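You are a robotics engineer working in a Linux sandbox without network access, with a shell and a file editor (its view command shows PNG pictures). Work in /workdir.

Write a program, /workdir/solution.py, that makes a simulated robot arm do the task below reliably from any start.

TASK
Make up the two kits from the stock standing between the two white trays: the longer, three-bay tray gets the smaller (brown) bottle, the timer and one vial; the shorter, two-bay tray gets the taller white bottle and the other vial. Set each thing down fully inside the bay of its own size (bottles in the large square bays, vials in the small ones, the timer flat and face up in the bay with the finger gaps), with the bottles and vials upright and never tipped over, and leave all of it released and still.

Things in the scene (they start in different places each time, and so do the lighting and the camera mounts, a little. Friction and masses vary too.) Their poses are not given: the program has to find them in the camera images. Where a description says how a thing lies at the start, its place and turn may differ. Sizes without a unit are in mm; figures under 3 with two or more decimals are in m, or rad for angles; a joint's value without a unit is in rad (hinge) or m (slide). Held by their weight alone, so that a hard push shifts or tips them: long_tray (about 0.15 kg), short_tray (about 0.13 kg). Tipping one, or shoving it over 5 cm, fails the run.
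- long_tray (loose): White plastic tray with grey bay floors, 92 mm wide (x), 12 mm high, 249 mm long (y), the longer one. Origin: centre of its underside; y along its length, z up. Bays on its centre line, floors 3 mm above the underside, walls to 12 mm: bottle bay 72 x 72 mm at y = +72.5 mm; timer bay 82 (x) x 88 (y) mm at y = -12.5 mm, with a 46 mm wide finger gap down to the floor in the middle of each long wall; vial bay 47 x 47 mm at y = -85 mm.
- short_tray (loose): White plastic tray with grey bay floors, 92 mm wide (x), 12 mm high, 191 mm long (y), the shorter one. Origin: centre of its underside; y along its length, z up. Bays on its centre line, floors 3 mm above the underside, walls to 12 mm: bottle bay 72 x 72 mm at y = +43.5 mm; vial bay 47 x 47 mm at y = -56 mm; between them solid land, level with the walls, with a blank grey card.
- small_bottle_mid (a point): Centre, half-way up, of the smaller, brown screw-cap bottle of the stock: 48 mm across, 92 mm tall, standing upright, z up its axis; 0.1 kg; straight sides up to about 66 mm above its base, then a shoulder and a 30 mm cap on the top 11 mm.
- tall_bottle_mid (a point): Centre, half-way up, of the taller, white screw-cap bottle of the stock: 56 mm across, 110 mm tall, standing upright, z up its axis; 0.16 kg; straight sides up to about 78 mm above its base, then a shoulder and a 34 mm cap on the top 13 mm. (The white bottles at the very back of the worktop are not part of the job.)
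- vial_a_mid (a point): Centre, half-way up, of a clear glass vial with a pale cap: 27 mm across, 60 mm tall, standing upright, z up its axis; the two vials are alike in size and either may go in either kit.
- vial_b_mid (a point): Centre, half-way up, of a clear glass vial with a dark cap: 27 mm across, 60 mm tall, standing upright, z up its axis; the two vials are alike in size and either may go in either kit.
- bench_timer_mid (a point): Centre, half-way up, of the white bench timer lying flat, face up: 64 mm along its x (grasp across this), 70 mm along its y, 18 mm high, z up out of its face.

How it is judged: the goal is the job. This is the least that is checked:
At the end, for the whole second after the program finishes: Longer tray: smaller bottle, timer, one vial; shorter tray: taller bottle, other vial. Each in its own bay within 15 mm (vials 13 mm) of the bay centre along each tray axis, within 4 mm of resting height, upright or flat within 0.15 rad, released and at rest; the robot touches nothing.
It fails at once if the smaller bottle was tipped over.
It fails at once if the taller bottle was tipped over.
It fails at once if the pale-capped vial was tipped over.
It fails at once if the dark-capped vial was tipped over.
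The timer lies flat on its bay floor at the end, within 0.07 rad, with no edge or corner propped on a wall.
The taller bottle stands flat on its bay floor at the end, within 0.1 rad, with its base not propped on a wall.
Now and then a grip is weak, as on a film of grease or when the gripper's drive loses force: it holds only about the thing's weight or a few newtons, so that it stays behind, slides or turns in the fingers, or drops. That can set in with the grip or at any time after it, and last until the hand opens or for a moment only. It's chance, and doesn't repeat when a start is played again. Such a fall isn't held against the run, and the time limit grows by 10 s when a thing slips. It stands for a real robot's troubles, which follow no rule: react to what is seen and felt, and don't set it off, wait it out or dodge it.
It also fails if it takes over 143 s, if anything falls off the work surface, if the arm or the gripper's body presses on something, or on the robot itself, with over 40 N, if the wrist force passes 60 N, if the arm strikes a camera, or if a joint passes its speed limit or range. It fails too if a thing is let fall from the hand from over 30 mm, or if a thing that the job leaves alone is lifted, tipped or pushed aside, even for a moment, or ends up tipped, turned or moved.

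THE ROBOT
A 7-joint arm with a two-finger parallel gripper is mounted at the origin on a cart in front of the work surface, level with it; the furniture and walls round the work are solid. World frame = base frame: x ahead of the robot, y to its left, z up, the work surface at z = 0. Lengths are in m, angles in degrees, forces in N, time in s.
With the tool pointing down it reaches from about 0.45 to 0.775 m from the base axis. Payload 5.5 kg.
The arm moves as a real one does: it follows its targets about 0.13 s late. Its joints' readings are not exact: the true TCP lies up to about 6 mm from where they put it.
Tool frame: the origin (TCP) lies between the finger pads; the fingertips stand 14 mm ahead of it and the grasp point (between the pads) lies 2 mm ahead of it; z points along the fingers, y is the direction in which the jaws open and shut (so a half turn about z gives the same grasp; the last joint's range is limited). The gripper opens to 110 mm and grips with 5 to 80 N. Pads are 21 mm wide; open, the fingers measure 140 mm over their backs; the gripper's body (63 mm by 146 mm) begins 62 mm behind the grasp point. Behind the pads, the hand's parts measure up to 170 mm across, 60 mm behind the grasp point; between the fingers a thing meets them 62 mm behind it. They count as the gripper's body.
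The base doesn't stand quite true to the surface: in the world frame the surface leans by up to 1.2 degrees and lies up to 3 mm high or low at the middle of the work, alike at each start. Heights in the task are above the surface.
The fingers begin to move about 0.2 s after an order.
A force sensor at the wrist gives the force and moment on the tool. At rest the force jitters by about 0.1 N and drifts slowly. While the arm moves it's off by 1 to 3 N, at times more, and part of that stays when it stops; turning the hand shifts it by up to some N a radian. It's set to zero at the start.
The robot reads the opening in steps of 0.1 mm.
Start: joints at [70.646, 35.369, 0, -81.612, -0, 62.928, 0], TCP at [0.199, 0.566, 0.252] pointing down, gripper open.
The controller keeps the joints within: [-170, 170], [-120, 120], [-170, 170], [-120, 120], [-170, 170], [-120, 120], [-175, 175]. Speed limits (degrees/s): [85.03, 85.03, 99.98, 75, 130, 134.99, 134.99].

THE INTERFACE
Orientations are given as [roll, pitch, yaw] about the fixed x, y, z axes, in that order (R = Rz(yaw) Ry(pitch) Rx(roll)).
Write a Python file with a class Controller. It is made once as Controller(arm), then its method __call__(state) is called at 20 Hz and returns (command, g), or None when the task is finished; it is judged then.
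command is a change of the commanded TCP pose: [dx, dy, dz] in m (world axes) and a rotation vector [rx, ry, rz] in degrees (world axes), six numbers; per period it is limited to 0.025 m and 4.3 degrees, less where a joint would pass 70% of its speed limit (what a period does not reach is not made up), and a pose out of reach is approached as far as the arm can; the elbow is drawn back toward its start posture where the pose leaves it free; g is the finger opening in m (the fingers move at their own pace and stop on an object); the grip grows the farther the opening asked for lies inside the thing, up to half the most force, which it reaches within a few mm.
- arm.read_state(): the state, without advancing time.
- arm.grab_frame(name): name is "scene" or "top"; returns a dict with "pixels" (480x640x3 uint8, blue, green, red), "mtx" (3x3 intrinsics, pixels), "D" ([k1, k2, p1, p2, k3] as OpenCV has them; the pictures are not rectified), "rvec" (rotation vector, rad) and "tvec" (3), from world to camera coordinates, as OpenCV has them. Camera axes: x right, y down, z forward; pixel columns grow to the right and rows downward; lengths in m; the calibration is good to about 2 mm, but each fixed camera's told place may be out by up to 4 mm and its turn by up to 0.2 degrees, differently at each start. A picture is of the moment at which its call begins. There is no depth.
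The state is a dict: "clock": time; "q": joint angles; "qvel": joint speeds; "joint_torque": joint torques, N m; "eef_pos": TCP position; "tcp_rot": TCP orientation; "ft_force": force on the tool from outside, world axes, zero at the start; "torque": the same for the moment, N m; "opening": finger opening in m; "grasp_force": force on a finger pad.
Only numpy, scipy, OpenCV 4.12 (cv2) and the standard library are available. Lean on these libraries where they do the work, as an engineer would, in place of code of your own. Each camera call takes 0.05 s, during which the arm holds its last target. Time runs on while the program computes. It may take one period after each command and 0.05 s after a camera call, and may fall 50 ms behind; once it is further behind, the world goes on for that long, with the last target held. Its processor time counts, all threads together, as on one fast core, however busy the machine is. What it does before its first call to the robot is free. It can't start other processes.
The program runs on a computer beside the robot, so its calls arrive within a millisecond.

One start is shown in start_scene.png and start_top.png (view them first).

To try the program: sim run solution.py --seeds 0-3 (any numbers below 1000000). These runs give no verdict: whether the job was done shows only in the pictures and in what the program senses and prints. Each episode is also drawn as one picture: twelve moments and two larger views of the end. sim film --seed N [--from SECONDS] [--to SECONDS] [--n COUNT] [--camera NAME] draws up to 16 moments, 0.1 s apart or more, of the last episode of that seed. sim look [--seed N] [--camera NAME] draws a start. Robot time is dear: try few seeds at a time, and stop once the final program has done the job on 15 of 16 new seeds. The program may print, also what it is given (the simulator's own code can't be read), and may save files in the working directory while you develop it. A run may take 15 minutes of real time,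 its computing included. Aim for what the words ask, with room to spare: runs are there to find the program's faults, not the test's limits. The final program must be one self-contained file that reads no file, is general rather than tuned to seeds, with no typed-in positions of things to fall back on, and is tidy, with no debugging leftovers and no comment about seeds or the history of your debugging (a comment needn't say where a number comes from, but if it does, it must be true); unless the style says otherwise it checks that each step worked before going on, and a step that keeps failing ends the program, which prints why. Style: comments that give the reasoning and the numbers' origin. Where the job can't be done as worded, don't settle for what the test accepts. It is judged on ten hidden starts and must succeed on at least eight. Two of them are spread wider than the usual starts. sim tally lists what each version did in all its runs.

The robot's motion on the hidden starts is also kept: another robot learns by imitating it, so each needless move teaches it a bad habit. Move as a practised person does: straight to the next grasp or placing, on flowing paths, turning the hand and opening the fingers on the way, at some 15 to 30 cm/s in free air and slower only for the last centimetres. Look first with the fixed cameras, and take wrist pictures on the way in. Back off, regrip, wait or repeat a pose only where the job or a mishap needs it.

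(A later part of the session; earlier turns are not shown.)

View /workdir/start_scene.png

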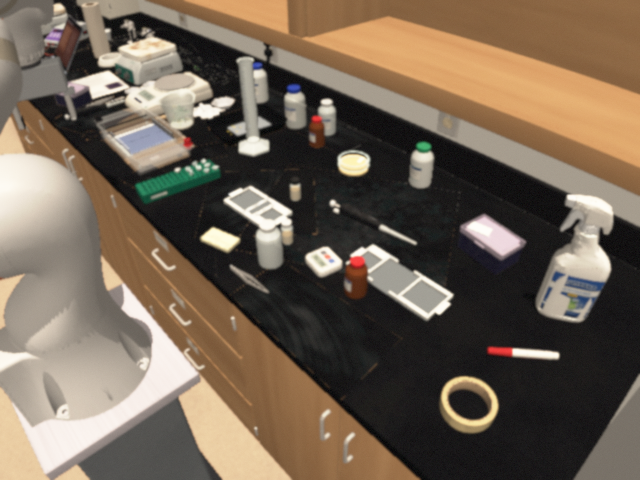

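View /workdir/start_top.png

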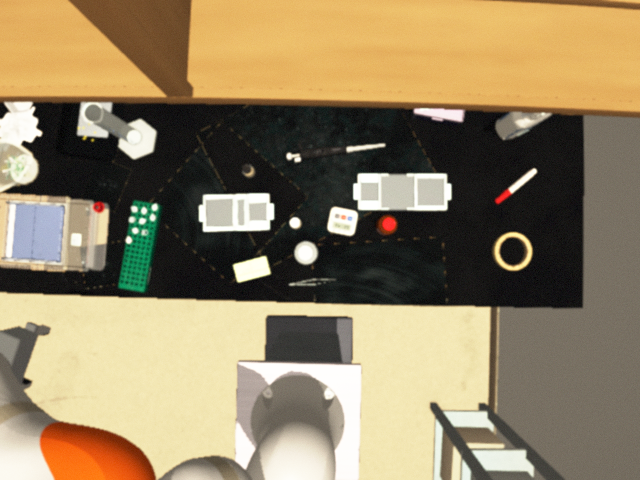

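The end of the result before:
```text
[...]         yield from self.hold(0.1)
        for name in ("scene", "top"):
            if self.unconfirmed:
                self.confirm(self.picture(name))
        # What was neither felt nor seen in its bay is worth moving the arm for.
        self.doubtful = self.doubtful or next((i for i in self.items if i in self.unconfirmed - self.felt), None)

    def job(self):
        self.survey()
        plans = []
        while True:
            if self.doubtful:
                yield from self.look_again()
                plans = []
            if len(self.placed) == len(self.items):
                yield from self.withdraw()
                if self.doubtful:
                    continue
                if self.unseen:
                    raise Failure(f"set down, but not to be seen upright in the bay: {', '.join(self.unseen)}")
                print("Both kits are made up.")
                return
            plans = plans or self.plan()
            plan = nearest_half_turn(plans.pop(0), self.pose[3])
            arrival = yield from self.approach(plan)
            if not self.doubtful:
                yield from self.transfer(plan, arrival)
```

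```bash
cd /workdir; wc -l p?.py; sed -n '1,/^class Failure/p' solution.py | head -c 29900
```

```bash
cd /workdir; grep -E "^(def|class) " solution.py | sort | uniq -d; sed -n '/^def likeness/,/^class Failure/p' solution.py | tail -n 130
```

```text
  580 p1.py
  353 p2.py
  519 p3.py
   10 pv.py
 1462 total
"""Make up two kits: move two bottles, two vials and a timer into the bays of two trays.

1. One picture from each fixed camera finds the trays and the stock. Outlines are fitted to a fraction
   of a pixel, and a Kalman filter ties the two cameras together.
2. A search picks the order, the vial for each tray, and for each thing a hand yaw and tilt that clear
   its neighbours and the shelf over the back of the bench.
3. On the way, the scene camera sights the hand, which takes out most of the arm's own position error:
   the bays leave only 8 to 10 mm a side.
4. Things are carried low, set down by touch, and then checked in a picture. When a grip weakens the
   thing is put down and gripped afresh; when it falls it is looked for again.
"""
import functools
from collections import Counter, deque, namedtuple

import cv2
import numpy as np
from scipy.spatial.distance import cdist
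from scipy.spatial.transform import Rotation

cv2.setNumThreads(1)
MM = 1e-3
UP = np.array([0.0, 0.0, 1.0])

# ---------------------------------------------------------------- the cell
# Everything is planned in the bench frame, whose z = 0 is the work surface. Its lean and height are
# alike at each start; they were estimated by touching it, and predict set-downs to within 2 mm.
BENCH_R = Rotation.from_rotvec([-0.0160, -0.0100, 0.0]).as_matrix()
BENCH_T = np.array([0.55, 0.0, 0.001]) - BENCH_R @ [0.55, 0.0, 0.0]
SHELF_FRONT, SHELF_UNDERSIDE = 0.717, 0.364  # triangulated from the two cameras
SEARCH_X, SEARCH_Y = (0.31, 0.79), (-0.56, 0.52)  # the bench in reach, as far as the top camera sees it


def rot_z(a):
    c, s = np.cos(a), np.sin(a)
    return np.array([[c, -s, 0.0], [s, c, 0.0], [0.0, 0.0, 1.0]])


def wrap(a, period=2 * np.pi):
    return (a + period / 2) % period - period / 2


def box(x, y, z):
    """Corners (m) of a box given by three ranges in mm."""
    return MM * np.array([[a, b, c] for a in x for b in y for c in z], float)


def lathe(*rings):
    """Points (m) of a body of revolution given by (radius, height) rings in mm."""
    a = np.linspace(0, 2 * np.pi, 24, endpoint=False)
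    return MM * np.vstack([np.c_[r * np.cos(a), r * np.sin(a), np.full(24, z)] for r, z in rings])


def rounded_box(hx, hy, radius, heights):
    rings = lathe(*[(radius, z) for z in heights])
    return rings + np.sign(rings.round(9)) * [hx - radius, hy - radius, 0] * MM


class Body:
    """A thing on the bench: convex parts in its own frame, and where it stands."""

    def __init__(self, name, parts):
        self.name, self.parts = name, parts
        self.xy, self.z, self.yaw = None, 0.0, 0.0
        self.height = max(p[:, 2].max() for p in parts)

    def origin(self):
        return np.array([*self.xy, self.z])

    def placed_parts(self):
        return [p @ rot_z(self.yaw).T + self.origin() for p in self.parts]


class Tray(Body):
    """`bays` gives each bay's place along y and its size in x and y. The length includes a 12 mm tab
    at each end."""

    def __init__(self, name, length, bays):
        end = length / 2 - 12
        wide = (-46, 46)
        parts = [box((-20, 20), (-end - 12, end + 12), (8, 12))]
        if "timer" in bays:
            y = bays["timer"][0]
            parts += [box(wide, (-end, end), (0, 3)), box(wide, (-end, y - 23), (0, 12)),
                      box(wide, (y + 23, end), (0, 12))]
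        else:
            parts += [box(wide, (-end, end), (0, 12))]
        super().__init__(name, parts)
        self.half = MM * np.array([46, end])
        self.bays = {k: MM * np.array(v, float) for k, v in bays.items()}

    def bay_centre(self, bay):
        return self.xy + rot_z(self.yaw)[:2, 1] * self.bays[bay][0]

    def holds(self, item):
        """Whether the item lies inside its bay, give or take 2 mm of measuring error."""
        local = (np.vstack(item.placed_parts())[:, :2] - self.bay_centre(item.bay)) @ rot_z(self.yaw)[:2, :2]
        return within(local, self.bays[item.bay][1:] / 2 + 2 * MM).all()


class Item(Body):
    """A thing of the stock: a round flask (bottle or vial) or the timer."""

    def __init__(self, name, bay, width, parts, shoulder=None, cap=None):
        super().__init__(name, parts)
        self.bay, self.width = bay, width * MM
        self.round = shoulder is not None
        if self.round:
            self.shoulder, self.cap = shoulder * MM, cap * MM


def flask(name, bay, width, height, shoulder, cap, cap_height):
    r, neck = width / 2, height - cap_height
    parts = [lathe((r, 0), (r, shoulder), (0.8 * r, (shoulder + neck) / 2 + 1), (0.42 * cap, neck)),
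             lathe((cap / 2, neck), (cap / 2, height))]
    return Item(name, bay, width, parts, shoulder, cap)


def make_bodies():
    """Sizes are the task sheet's; the vials' caps and the timer's corners are read off pictures."""
    trays = [Tray("long tray", 249, {"bottle": (72.5, 72, 72), "timer": (-12.5, 82, 88), "vial": (-85, 47, 47)}),
             Tray("short tray", 191, {"bottle": (43.5, 72, 72), "vial": (-56, 47, 47)})]
    items = [flask("brown bottle", "bottle", 48, 92, 66, 30, 11),
             flask("white bottle", "bottle", 56, 110, 78, 34, 13),
             Item("timer", "timer", 64, [rounded_box(32, 35, 10, (0, 18))]),
             flask("pale vial", "vial", 27, 60, 44, 23, 10),
             flask("dark vial", "vial", 27, 60, 44, 23, 10)]
    return trays, items


def hand_parts(opening):
    """Convex parts of the gripper in the tool frame, as fitted to pictures of it. The first three
    (housing, fingers) have crisp outlines; black pads, slides and wrist only hide what is behind."""
    g, mirror = opening / 2 / MM, [1, -1, 1]
    finger = np.vstack([box((-10.5, 10.5), (g + 2, g + 15), (14,)), box((-12, 12), (g + 2, g + 15), (-60,))])
    pad = box((-10.5, 10.5), (g, g + 2), (-14, 14))
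    slide = box((-23, 23), (g - 5, g + 30), (-63, -58))
    return [box((-23, 23), (-73, 73), (-134, -62.5)), finger, finger * mirror,
            pad, pad * mirror, slide, slide * mirror, lathe((35, -134), (52, -165), (75, -230), (90, -300))]


def joint_frames(q):
    """Each joint's place and axis. The link lengths are the LBR iiwa 14's; they reproduce the start
    pose in the task sheet."""
    R, at, places, axes = np.eye(3), np.zeros(3), [], []
    y = np.array([0.0, 1.0, 0.0])
    for angle, rise, axis in zip(np.radians(q), (0, 0.36, 0, 0.42, 0, 0.40, 0), (UP, y, UP, -y, UP, y, UP)):
        at = at + rise * R[:, 2]
        places.append(at)
        axes.append(R @ axis)
        R = R @ cv2.Rodrigues(angle * axis)[0]
    return np.array(places), np.array(axes)


def jacobian(q, p):
    """One row per joint: the shift of the point p and the turn of the hand per radian."""
    places, axes = joint_frames(q)
    return np.c_[np.cross(axes, p - places), axes]


def arm_parts(q):
    """Generous hulls round the upper arm and the forearm, to tell what they hide."""
    ball = lathe((60, -75), (100, 0), (60, 75))
    places = (joint_frames(q)[0] - BENCH_T) @ BENCH_R
    return [np.vstack([ball + places[i], ball + places[j]]) for i, j in ((0, 1), (1, 3), (3, 5))]


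# ---------------------------------------------------------------- pictures
# shift: pixels; cov: its covariance; turn: rad; support: share of the outline that lies on an edge.
Fit = namedtuple("Fit", "shift cov turn support")


class View:
    """One picture and its camera, referred to the bench frame."""

    q = tcp = tool = opening = None  # the arm's readings at that moment
    first = None                     # the same camera's first picture
    on_tray = None                   # in a first picture, the mask of the empty trays

    def __init__(self, name, frame):
        self.name = name
        self.bgr = frame["pixels"]
        self.value = cv2.max(cv2.max(self.bgr[..., 0], self.bgr[..., 1]), self.bgr[..., 2]).astype(np.float32)
        self.K, self.D = np.asarray(frame["mtx"], float), np.asarray(frame["D"], float)
        R = Rotation.from_rotvec(np.ravel(frame["rvec"])).as_matrix()
        self.told = R @ BENCH_R, R @ BENCH_T + np.ravel(frame["tvec"])
        self.correct(np.zeros(6))

    def correct(self, error):
        turn = cv2.Rodrigues(error[:3])[0]
        self.R, self.t = turn @ self.told[0], turn @ self.told[1] + error[3:]
        self.centre = -self.R.T @ self.t

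    @functools.cached_property
    def colours(self):
        return colour_maps(self)

    def project(self, points):
        # cv2.projectPoints also builds a Jacobian, which is too slow for whole grids.
        c = np.asarray(points) @ self.R.T + self.t
        x, y = c[..., 0] / c[..., 2], c[..., 1] / c[..., 2]
        k1, k2, p1, p2, k3 = self.D
        r2 = x * x + y * y
        s = 1 + r2 * (k1 + r2 * (k2 + r2 * k3))
        x, y = x * s + 2 * p1 * x * y + p2 * (r2 + 2 * x * x), y * s + p1 * (r2 + 2 * y * y) + 2 * p2 * x * y
        return np.stack([self.K[0, 0] * x + self.K[0, 2], self.K[1, 1] * y + self.K[1, 2]], -1)

    def hull(self, part):
        return cv2.convexHull(self.project(part).astype(np.float32))[:, 0]

    def mask(self, parts, grow=0):
        """1 where the parts, grown by some pixels, cover the picture."""
        m = np.zeros(self.value.shape, np.uint8)
        for part in parts:
            cv2.fillConvexPoly(m, np.round(self.hull(part) * 16).astype(np.int32), 1, shift=4)
        if grow:
            m = cv2.dilate(m, cv2.getStructuringElement(cv2.MORPH_ELLIPSE, (2 * grow + 1,) * 2))
        return m

    def outline(self, parts, hiders=()):
        """Points a pixel apart on the parts' joint silhouette, with outward normals."""
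        polygons = []
        for part in [*parts, *hiders]:
            h = self.hull(part).astype(float)
            e = np.roll(h, -1, 0) - h
            length = np.hypot(*e.T)
            polygons.append((h, e / length[:, None], length))
        points, normals, owner = [], [], []
        for i, (h, e, length) in enumerate(polygons[:len(parts)]):
            start = np.r_[0, np.cumsum(length)]
            s = np.arange(0.5, start[-1], 1.0)
            k = np.searchsorted(start, s) - 1
            points.append(h[k] + e[k] * (s - start[k])[:, None])
            normals.append(e[k][:, ::-1] * [1, -1])
            owner.append(np.full(len(s), i))
        points, normals, owner = np.vstack(points), np.vstack(normals), np.concatenate(owner)
        keep = np.all((points > 3) & (points < np.array(self.value.shape[::-1]) - 4), axis=1)
        for i, (h, e, _) in enumerate(polygons):
            n = e[:, ::-1] * [1, -1]
            outside = ((points + normals) @ n.T - np.sum(h * n, 1)).max(1)
            keep &= (owner == i) | (outside > (0.3 if i < len(parts) else 2.0))
        return points[keep], normals[keep]

    def edge_strength(self, points, normals):
        """Fall in brightness across an outline: everything here is lighter than the black bench."""
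        return sample(self.value, points - 0.75 * normals) - sample(self.value, points + 0.75 * normals)

    def contrast(self, points, normals):
        """0 to 1 for a change of colour across an outline, either way: this also works on a tray."""
        inner, outer = (sample(self.bgr, points + k * normals).astype(np.float32) for k in (-1, 1))
        return np.tanh(np.abs(inner - outer).max(-1) / (12 + 0.08 * np.maximum(inner, outer).max(-1)))

    def align(self, parts, hiders=(), reach=4, pivot=None):
        """Fit the outline to the picture, within `reach` pixels and turning it about the pixel `pivot`
        if one is given. Returns a Fit, or None if too little of the outline shows."""
        points, normals = self.outline(parts, hiders)
        if len(points) < 12:
            return None
        steps = np.arange(-reach, reach + 0.1, 1.0)
        shifts = np.stack(np.meshgrid(steps, steps), -1).reshape(-1, 1, 2)
        score = np.tanh(self.edge_strength(points + shifts, normals) / 40).clip(0).mean(1)
        arm = points - (points.mean(0) if pivot is None else pivot)
        # Unknowns: shift, turn, and a swelling, since overexposed things look a little too large.
        J = np.c_[normals, arm[:, 0] * normals[:, 1] - arm[:, 1] * normals[:, 0], np.ones(len(points))]
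        prior = np.diag([0.01, 0.01, 1e9 if pivot is None else 1.0, 4.0])
        x = np.r_[shifts[score.argmax(), 0], 0.0, 0.0]
        across = np.arange(-2, 2.1, 0.5)
        rows = np.arange(len(points))
        for _ in range(4):
            offsets = (J @ x)[:, None] + across
            slide = points + x[:2] - normals * (normals @ x[:2])[:, None]
            g = self.edge_strength(slide[:, None] + offsets[..., None] * normals[:, None], normals[:, None])
            k = g.argmax(1).clip(1, len(across) - 2)
            a, b, c = g[rows, k - 1], g[rows, k], g[rows, k + 1]
            found = (b > 8) & (b >= a) & (b >= c)
            measured = offsets[rows, k] + 0.25 * (a - c) / np.minimum(a - 2 * b + c, -1e-3)
            w = found * np.minimum(b / 25, 1) / (1 + ((measured - J @ x) / 0.7) ** 2)
            A = J.T @ (w[:, None] * J) + prior
            x = np.linalg.solve(A, J.T @ (w * measured))
        if w.sum() < max(8, 0.2 * len(points)):
            return None
        # Blur ties neighbouring points together, and the lens model leaves a floor.
        return Fit(x[:2], 2.0 * np.linalg.inv(A)[:2, :2] + 0.35 ** 2 * np.eye(2), x[2], w.mean())


def sample(image, uv):
    """Bilinear values of an image at an array of pixel positions."""
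    flat = np.ascontiguousarray(uv, np.float32).reshape(-1, uv.shape[-2], 2)
    out = cv2.remap(image, flat, None, cv2.INTER_LINEAR, borderMode=cv2.BORDER_REPLICATE)
    return out.reshape(uv.shape[:-1] + image.shape[2:])


def bench_grid(step, z):
    x, y = np.meshgrid(np.arange(*SEARCH_X, step), np.arange(*SEARCH_Y, step), indexing="ij")
    return np.stack([x, y, np.full_like(x, z)], -1)


def ramp(v, low, high):
    return np.clip((v - low) / (high - low), 0, 1).astype(np.float32)


def best_match(plan, grid, paint, half, angles):
    """Slide a painted pattern over a plan view at each angle. Returns score, xy and yaw."""
    step = grid[1, 0, 0] - grid[0, 0, 0]
    n = int(half / step)
    plan = cv2.copyMakeBorder(plan, n, n, n, n, cv2.BORDER_CONSTANT)
    offsets = step * np.stack(np.meshgrid(*[np.arange(-n, n + 1)] * 2, indexing="ij"), -1)
    best = (-np.inf, None, 0.0)
    for yaw in angles:
        score = cv2.matchTemplate(plan, paint(offsets @ rot_z(yaw)[:2, :2]).astype(np.float32), cv2.TM_CCORR)
        _, top, _, (j, i) = cv2.minMaxLoc(score)
        if top > best[0]:
            best = (top, grid[i, j, :2].copy(), yaw)
    return best


def within(local, half):
    return np.all(np.abs(local) <= half, axis=-1)


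def white_in_ring(half, ring):
    """Pattern scoring 1 for a light rectangle with a dark surround."""
    def paint(local):
        inner = within(local, half)
        outer = within(local, half + ring) & ~within(local, half + 3 * MM)
        return inner / inner.sum() - 0.7 * outer / outer.sum()
    return paint


def find_tray(tray, top, known):
    """Move the tray to its best place outside the known parts. Returns a score of at most 1."""
    grid = bench_grid(4 * MM, tray.height)
    light = ramp(top.value, 60, 110) * (1 - top.mask(known, 1))
    area, tray.xy, tray.yaw = best_match(sample(light, top.project(grid)), grid, white_in_ring(tray.half, 22 * MM),
                                         0.15, np.radians(np.arange(-90, 90, 5)))
    fit = top.align(tray.placed_parts(), reach=3, pivot=top.project(tray.origin()))
    return area * fit.support if fit else 0.0


def find_trays(trays, top):
    """The short tray with something light beside it can pass for the long one, so try the long tray
    in its two best places and keep the pair that fits best. Returns the poorer tray's score."""
    long_tray, short_tray = trays
    pairs, tried = [], []
    for _ in range(2):
        score = find_tray(long_tray, top, tried)
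        tried = long_tray.placed_parts()
        pairs.append(((score, find_tray(short_tray, top, tried)), [(t.xy, t.yaw) for t in trays]))
    scores, poses = max(pairs, key=lambda pair: sum(pair[0]))
    for tray, pose in zip(trays, poses):
        tray.xy, tray.yaw = pose
    return min(scores)


def orient_tray(tray, views):
    """Settle which end is which: white land flanks the vial bay, grey floor fills the other end.
    Comparing flank with middle at each end keeps a shadow from deciding it."""
    y, size, _ = tray.bays["vial"]
    spots = np.array([[[x, y + d, 0.008] for d in np.linspace(-size / 4, size / 4, 7)] for x in (-0.03, 0, 0.03)])
    contrast = []
    for flip in (0, np.pi):
        points = spots @ rot_z(tray.yaw + flip).T + tray.origin()
        grey = [sample(v.bgr, v.project(points)).mean(-1) + 1 for v in views]
        contrast.append(sum(np.median(g[::2] / g[1]) for g in grey))
    if contrast[1] > contrast[0]:
        tray.yaw = wrap(tray.yaw + np.pi)


def guess_timer(timer, views, known):
    """The timer is the one light patch with a red and a blue button. Returns [(score, xy, yaw)]."""
    top = views[0]
    grid = bench_grid(2 * MM, timer.height)
    uv = top.project(grid)
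    b, g, r = np.moveaxis(sample(top.bgr, uv).astype(np.float32), -1, 0)
    light = ramp(sample(top.value, uv), 60, 110)
    near = lambda m: cv2.dilate(cv2.GaussianBlur(m, (0, 0), 1), np.ones((23, 23), np.uint8))
    red, blue = (r - (g + b) / 2) * ramp(g, 40, 70), (b - r) * light
    score = ramp(np.minimum(near(red), near(blue)), 10, 40) * cv2.blur(light, (31, 31))
    score *= 1 - sample(top.mask(known), uv)
    i, j = np.unravel_index(score.argmax(), score.shape)
    window = np.s_[max(i - 35, 0):i + 36, max(j - 35, 0):j + 36]
    local = grid[window][..., :2] - grid[i, j, :2]
    face = np.hypot(*np.moveaxis(local, -1, 0)) < 0.03
    spot = lambda m: local.reshape(-1, 2)[np.argmax(cv2.GaussianBlur(m[window], (0, 0), 1.5) * face)]
    row = spot(blue) - spot(red)
    # The buttons lie in a row along the timer's y; the outline then gives the exact turn.
    angles = np.arctan2(row[0], -row[1]) + np.radians(np.arange(-24, 25, 4))
    _, xy, yaw = best_match(light[window], grid[window], white_in_ring(MM * np.array([32, 35]), 9 * MM), 0.06, angles)
    return [(score[i, j], xy, yaw)]


def colour_maps(view):
    """Per-pixel scores from 0 to 1 for a few colour classes; the limits suit the lightings seen."""
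    b, g, r = np.moveaxis(view.bgr.astype(np.float32), -1, 0)
    smooth = cv2.blur(view.value, (3, 3))
    # The bench's own brightness, glare included, is what an opening leaves. A narrow one, just wider
    # than a vial, follows glare best; a bottle needs a wide one.
    lift, wide_lift = (view.value - np.minimum(cv2.morphologyEx(smooth, cv2.MORPH_OPEN, np.ones((n, n), np.uint8)), 85)
                       for n in (21, 61))
    low = np.minimum(np.minimum(b, g), r)
    greyness, red = low / (view.value + 1), r - np.maximum(g, b)
    return {"lit": ramp(lift, 20, 50), "dark": 1 - ramp(lift, 35, 75), "unlit": 1 - ramp(lift, 25, 55),
            "white": ramp(low, 90, 150) * ramp(greyness, 0.6, 0.75),
            "pale": ramp(wide_lift, 40, 75) * ramp(greyness, 0.4, 0.55),
            "red": ramp(red, 40, 80), "brown": ramp(red, 10, 25)}


def probes(item, camera):
    """What to expect around an upright flask: (colour, points) with the points given as
    (toward the camera, sideways, up) from its base."""
    r, a = item.width / 2, np.linspace(0, 2 * np.pi, 12, endpoint=False)
    ring = lambda radius, z: np.c_[radius * np.cos(a), radius * np.sin(a), z + 0 * a]
    cap, side = {"brown bottle": ("red", "brown"), "white bottle": ("white", "pale"),
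                 "pale vial": ("white", "pale"), "dark vial": ("dark", "pale")}[item.name]
    lid = cap, ring(0.22 * item.cap, item.height)
    if camera == "top":
        around = ring(r + 7 * MM, np.where(np.cos(a) > 0.1, 0, item.shoulder))
        if cap == "dark":
            return [("lit", ring(r - 2 * MM, 0.7 * item.shoulder)[np.cos(a) > -0.6]), lid, ("unlit", around)]
        return [lid, (side, ring(0.8 * r, item.shoulder)), ("unlit", around)]
    heights = item.shoulder * np.array([0.15, 0.4, 0.65, 0.9])
    front = np.array([[0.8 * r, s * r, z] for s in (-0.6, 0, 0.6) for z in heights])
    around = np.array([[0, s * (r + 7 * MM), z] for s in (-1, 1) for z in heights] + [[r + 0.012, 0, 0]])
    return [lid, (side, front), ("unlit", around)]


def guess_flask(item, views, known):
    """Score every place on the bench by the flask's colours in both pictures. Returns the best few as
    (score, xy, yaw)."""
    places = bench_grid(3 * MM, 0.0).reshape(-1, 3)
    total = np.ones(len(places))
    for view in views:
        taken = view.mask(known, 1)
        toward = (view.centre - places) * [1, 1, 0]
        toward /= np.linalg.norm(toward, axis=1, keepdims=True)
        frames = np.stack([toward, np.cross(UP, toward), np.broadcast_to(UP, toward.shape)], 1)
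        for colour, points in probes(item, view.name):
            # Pixels that belong to something else say little either way.
            unknown = 0.8 if colour == "unlit" or view.name == "scene" else 0.3
            image = np.where(taken, np.float32(unknown), view.colours[colour])
            uv = view.project(places[:, None] + points @ frames)
            share = np.concatenate([sample(image, uv[k:k + 30000]).mean(1) for k in range(0, len(uv), 30000)])
            total *= share
            keep = total >= min(0.05, total.max())
            places, total, frames = places[keep], total[keep], frames[keep]
    guesses = []
    while len(total) and len(guesses) < 6:
        guesses.append((total.max(), places[total.argmax(), :2], 0.0))
        apart = np.linalg.norm(places[:, :2] - guesses[-1][1], axis=1) > 0.02
        places, total = places[apart], total[apart]
    return guesses


def marks(item):
    """Spots that tell an upright or face-up item from anything else, as (point, colour test): the top
    of a cap, or the timer's red and blue buttons where pictures show them."""
    redness = lambda c: (c[..., 2] - c[..., :2].max(-1)) / (c.max(-1) + 20)
    if not item.round:
        blueness = lambda c: (c[..., 0] - c[..., 2]) / (c.max(-1) + 20)
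        return [([0.0116, 0, item.height], lambda c: ramp(redness(c), 0.05, 0.2)),
                ([0.0116, -0.017, item.height], lambda c: ramp(blueness(c), 0.0, 0.12))]
    test = {"brown bottle": lambda c: ramp(redness(c), 0.2, 0.45),
            "dark vial": lambda c: 1 - ramp(c.max(-1), 75, 115)}.get(item.name, lambda c: ramp(c.min(-1), 70, 110))
    return [([0, 0, item.height], test)]


def likeness(view, item, offsets, hiders, least_visible=0.55):
    """How much the picture looks like the item at each small offset from its place, on the bench or
    on a tray; None if the hiders cover much of it."""
    parts = item.placed_parts()
    points, normals = view.outline(parts, hiders)
    if len(points) < least_visible * len(view.outline(parts)[0]):
        return None
    middle = item.origin() + item.height / 2 * UP
    points = points + (view.project(middle + offsets) - view.project(middle))[:, None]
    # Edges that the empty trays showed already prove nothing.
    weight = 1.05 - view.first.contrast(points, normals) * sample(view.first.on_tray, points)
    score = np.sum(weight * view.contrast(points, normals) ** 2, 1) / (weight.sum(1) + 0.05 * len(normals))
    hidden = view.mask(hiders)
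    for point, test in marks(item):
        at = item.origin() + rot_z(item.yaw) @ point
        if not sample(hidden, view.project(at[None]))[0]:
            score *= 0.4 + 0.6 * test(sample(view.bgr, view.project(at + offsets)).astype(np.float32))
    return score


def has_slid(view, parts, hiders):
    """Whether a held thing's lower edge shows more clearly further down than where it should be.
    Only edges against the bench count: a tray behind it has plenty of its own."""
    points, normals = view.outline(parts, hiders)
    points, normals = (a[normals[:, 1] > 0.5] for a in (points, normals))
    if len(points) < 6:
        return False
    slides, middle = np.arange(-4, 34), parts[0].mean(0)
    points = points + (view.project(middle - MM * np.outer(slides, UP)) - view.project(middle))[:, None]
    here, below = points[slides <= 4], points[slides >= 9]
    bench = 1 - sample(np.maximum(view.first.on_tray, view.mask(hiders, 2)), below)
    lower = np.mean(bench * np.tanh(view.edge_strength(below, normals) / 25), 1).max()
    return lower > max(0.88, view.contrast(here, normals).mean(1).max() + 0.08)


def square_of_offsets(reach, step):
    a = np.arange(-reach, reach + step / 2, step)
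    return np.stack(np.meshgrid(a, a, [0.0]), -1).reshape(-1, 3)


# ---------------------------------------------------------------- estimation
class Estimator:
    """Extended Kalman filter over both cameras' mounting errors, the arm's joint offsets and the
    places of all bodies, so that the hand and the things end up in one consistent frame."""

    CAMERA = {"top": slice(0, 6), "scene": slice(6, 12)}
    JOINTS = slice(12, 18)

    def __init__(self, bodies):
        self.slot = {b: slice(18 + 2 * i, 20 + 2 * i) for i, b in enumerate(bodies)}
        # About half the stated bounds: 0.2 degrees and 4 mm per camera, 6 mm at the TCP.
        camera = [np.radians(0.11)] * 3 + [2.2 * MM] * 3
        sigma = np.r_[camera, camera, [np.radians(0.15)] * 6, [0.02] * (2 * len(bodies))]
        self.x, self.P = np.zeros(len(sigma)), np.diag(sigma ** 2)

    def place(self, body, sigma=0.02):
        """Start afresh on a body from the place it holds now."""
        k = self.slot[body]
        self.x[k], self.P[k, :], self.P[:, k] = body.xy, 0, 0
        self.P[k, k] = sigma ** 2 * np.eye(2)

    def update(self, model, residual, cov, gate=16):
        """Fold in one measurement of model(x), unless it is too far off to be believed."""
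        base = model(self.x)
        H = np.array([model(self.x + d) - base for d in 1e-6 * np.eye(len(self.x))]).T / 1e-6
        model(self.x)
        S = H @ self.P @ H.T + cov
        if residual @ np.linalg.solve(S, residual) > gate:
            return False
        gain = self.P @ H.T @ np.linalg.inv(S)
        self.x = self.x + gain @ residual
        self.P = self.P - gain @ S @ gain.T
        for body, k in self.slot.items():
            if body.xy is not None:
                body.xy = self.x[k].copy()
        return True

    def sync(self, view):
        view.correct(self.x[self.CAMERA[view.name]])
        return view

    def sighting(self, view, point, shift, cov):
        def model(x):
            view.correct(x[self.CAMERA[view.name]])
            return view.project(point(x))
        accepted = self.update(model, shift, cov)
        self.sync(view)
        return accepted

    def see_body(self, view, body, hiders, reach):
        self.sync(view)
        middle = lambda x: np.array([*x[self.slot[body]], body.z + body.height / 2])
        turns = view.name == "top" and not getattr(body, "round", False)
        # The brown bottle's sides are dim against the bench, but its red cap is crisp.
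        parts = body.placed_parts()[body.name == "brown bottle" and view.name == "top":]
        fit = view.align(parts, hiders, reach, view.project(middle(self.x)) if turns else None)
        if fit is None or not self.sighting(view, middle, fit.shift, fit.cov):
            return False
        body.yaw -= fit.turn  # seen from above, the picture's turns are mirrored
        return True

    def tcp_error(self, q, p):
        """True TCP minus read TCP: each joint's offset swings the TCP about that joint's axis."""
        return self.x[self.JOINTS] @ jacobian(q, p)[:6, :3]

    def see_hand(self, view):
        self.sync(view)
        arms = jacobian(view.q, view.tcp)[:6, :3]
        tcp = lambda x: view.tcp + x[self.JOINTS] @ arms
        parts = [part @ view.tool.T + tcp(self.x) for part in hand_parts(view.opening)]
        fit = view.align(parts[:3], parts[3:] + arm_parts(view.q)[:2], reach=6)
        if fit is not None:
            self.sighting(view, tcp, fit.shift, fit.cov)


class Failure(Exception):
```

```text
def likeness(view, item, offsets, hiders, least_visible=0.55):
    """How much the picture looks like the item at each small offset from its place, on the bench or
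    on a tray; None if the hiders cover much of it."""
    parts = item.placed_parts()
    points, normals = view.outline(parts, hiders)
    if len(points) < least_visible * len(view.outline(parts)[0]):
        return None
    middle = item.origin() + item.height / 2 * UP
    points = points + (view.project(middle + offsets) - view.project(middle))[:, None]
    # Edges that the empty trays showed already prove nothing.
    weight = 1.05 - view.first.contrast(points, normals) * sample(view.first.on_tray, points)
    score = np.sum(weight * view.contrast(points, normals) ** 2, 1) / (weight.sum(1) + 0.05 * len(normals))
    hidden = view.mask(hiders)
    for point, test in marks(item):
        at = item.origin() + rot_z(item.yaw) @ point
        if not sample(hidden, view.project(at[None]))[0]:
            score *= 0.4 + 0.6 * test(sample(view.bgr, view.project(at + offsets)).astype(np.float32))
    return score


def has_slid(view, parts, hiders):
    """Whether a held thing's lower edge shows more clearly further down than where it should be.
    Only edges against the bench count: a tray behind it has plenty of its own."""
    points, normals = view.outline(parts, hiders)
    points, normals = (a[normals[:, 1] > 0.5] for a in (points, normals))
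    if len(points) < 6:
        return False
    slides, middle = np.arange(-4, 34), parts[0].mean(0)
    points = points + (view.project(middle - MM * np.outer(slides, UP)) - view.project(middle))[:, None]
    here, below = points[slides <= 4], points[slides >= 9]
    bench = 1 - sample(np.maximum(view.first.on_tray, view.mask(hiders, 2)), below)
    lower = np.mean(bench * np.tanh(view.edge_strength(below, normals) / 25), 1).max()
    return lower > max(0.88, view.contrast(here, normals).mean(1).max() + 0.08)


def square_of_offsets(reach, step):
    a = np.arange(-reach, reach + step / 2, step)
    return np.stack(np.meshgrid(a, a, [0.0]), -1).reshape(-1, 3)


# ---------------------------------------------------------------- estimation
class Estimator:
    """Extended Kalman filter over both cameras' mounting errors, the arm's joint offsets and the
    places of all bodies, so that the hand and the things end up in one consistent frame."""

    CAMERA = {"top": slice(0, 6), "scene": slice(6, 12)}
    JOINTS = slice(12, 18)

    def __init__(self, bodies):
        self.slot = {b: slice(18 + 2 * i, 20 + 2 * i) for i, b in enumerate(bodies)}
        # About half the stated bounds: 0.2 degrees and 4 mm per camera, 6 mm at the TCP.
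        camera = [np.radians(0.11)] * 3 + [2.2 * MM] * 3
        sigma = np.r_[camera, camera, [np.radians(0.15)] * 6, [0.02] * (2 * len(bodies))]
        self.x, self.P = np.zeros(len(sigma)), np.diag(sigma ** 2)

    def place(self, body, sigma=0.02):
        """Start afresh on a body from the place it holds now."""
        k = self.slot[body]
        self.x[k], self.P[k, :], self.P[:, k] = body.xy, 0, 0
        self.P[k, k] = sigma ** 2 * np.eye(2)

    def update(self, model, residual, cov, gate=16):
        """Fold in one measurement of model(x), unless it is too far off to be believed."""
        base = model(self.x)
        H = np.array([model(self.x + d) - base for d in 1e-6 * np.eye(len(self.x))]).T / 1e-6
        model(self.x)
        S = H @ self.P @ H.T + cov
        if residual @ np.linalg.solve(S, residual) > gate:
            return False
        gain = self.P @ H.T @ np.linalg.inv(S)
        self.x = self.x + gain @ residual
        self.P = self.P - gain @ S @ gain.T
        for body, k in self.slot.items():
            if body.xy is not None:
                body.xy = self.x[k].copy()
        return True

    def sync(self, view):
        view.correct(self.x[self.CAMERA[view.name]])
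        return view

    def sighting(self, view, point, shift, cov):
        def model(x):
            view.correct(x[self.CAMERA[view.name]])
            return view.project(point(x))
        accepted = self.update(model, shift, cov)
        self.sync(view)
        return accepted

    def see_body(self, view, body, hiders, reach):
        self.sync(view)
        middle = lambda x: np.array([*x[self.slot[body]], body.z + body.height / 2])
        turns = view.name == "top" and not getattr(body, "round", False)
        # The brown bottle's sides are dim against the bench, but its red cap is crisp.
        parts = body.placed_parts()[body.name == "brown bottle" and view.name == "top":]
        fit = view.align(parts, hiders, reach, view.project(middle(self.x)) if turns else None)
        if fit is None or not self.sighting(view, middle, fit.shift, fit.cov):
            return False
        body.yaw -= fit.turn  # seen from above, the picture's turns are mirrored
        return True

    def tcp_error(self, q, p):
        """True TCP minus read TCP: each joint's offset swings the TCP about that joint's axis."""
        return self.x[self.JOINTS] @ jacobian(q, p)[:6, :3]

    def see_hand(self, view):
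        self.sync(view)
        arms = jacobian(view.q, view.tcp)[:6, :3]
        tcp = lambda x: view.tcp + x[self.JOINTS] @ arms
        parts = [part @ view.tool.T + tcp(self.x) for part in hand_parts(view.opening)]
        fit = view.align(parts[:3], parts[3:] + arm_parts(view.q)[:2], reach=6)
        if fit is not None:
            self.sighting(view, tcp, fit.shift, fit.cov)


class Failure(Exception):
```

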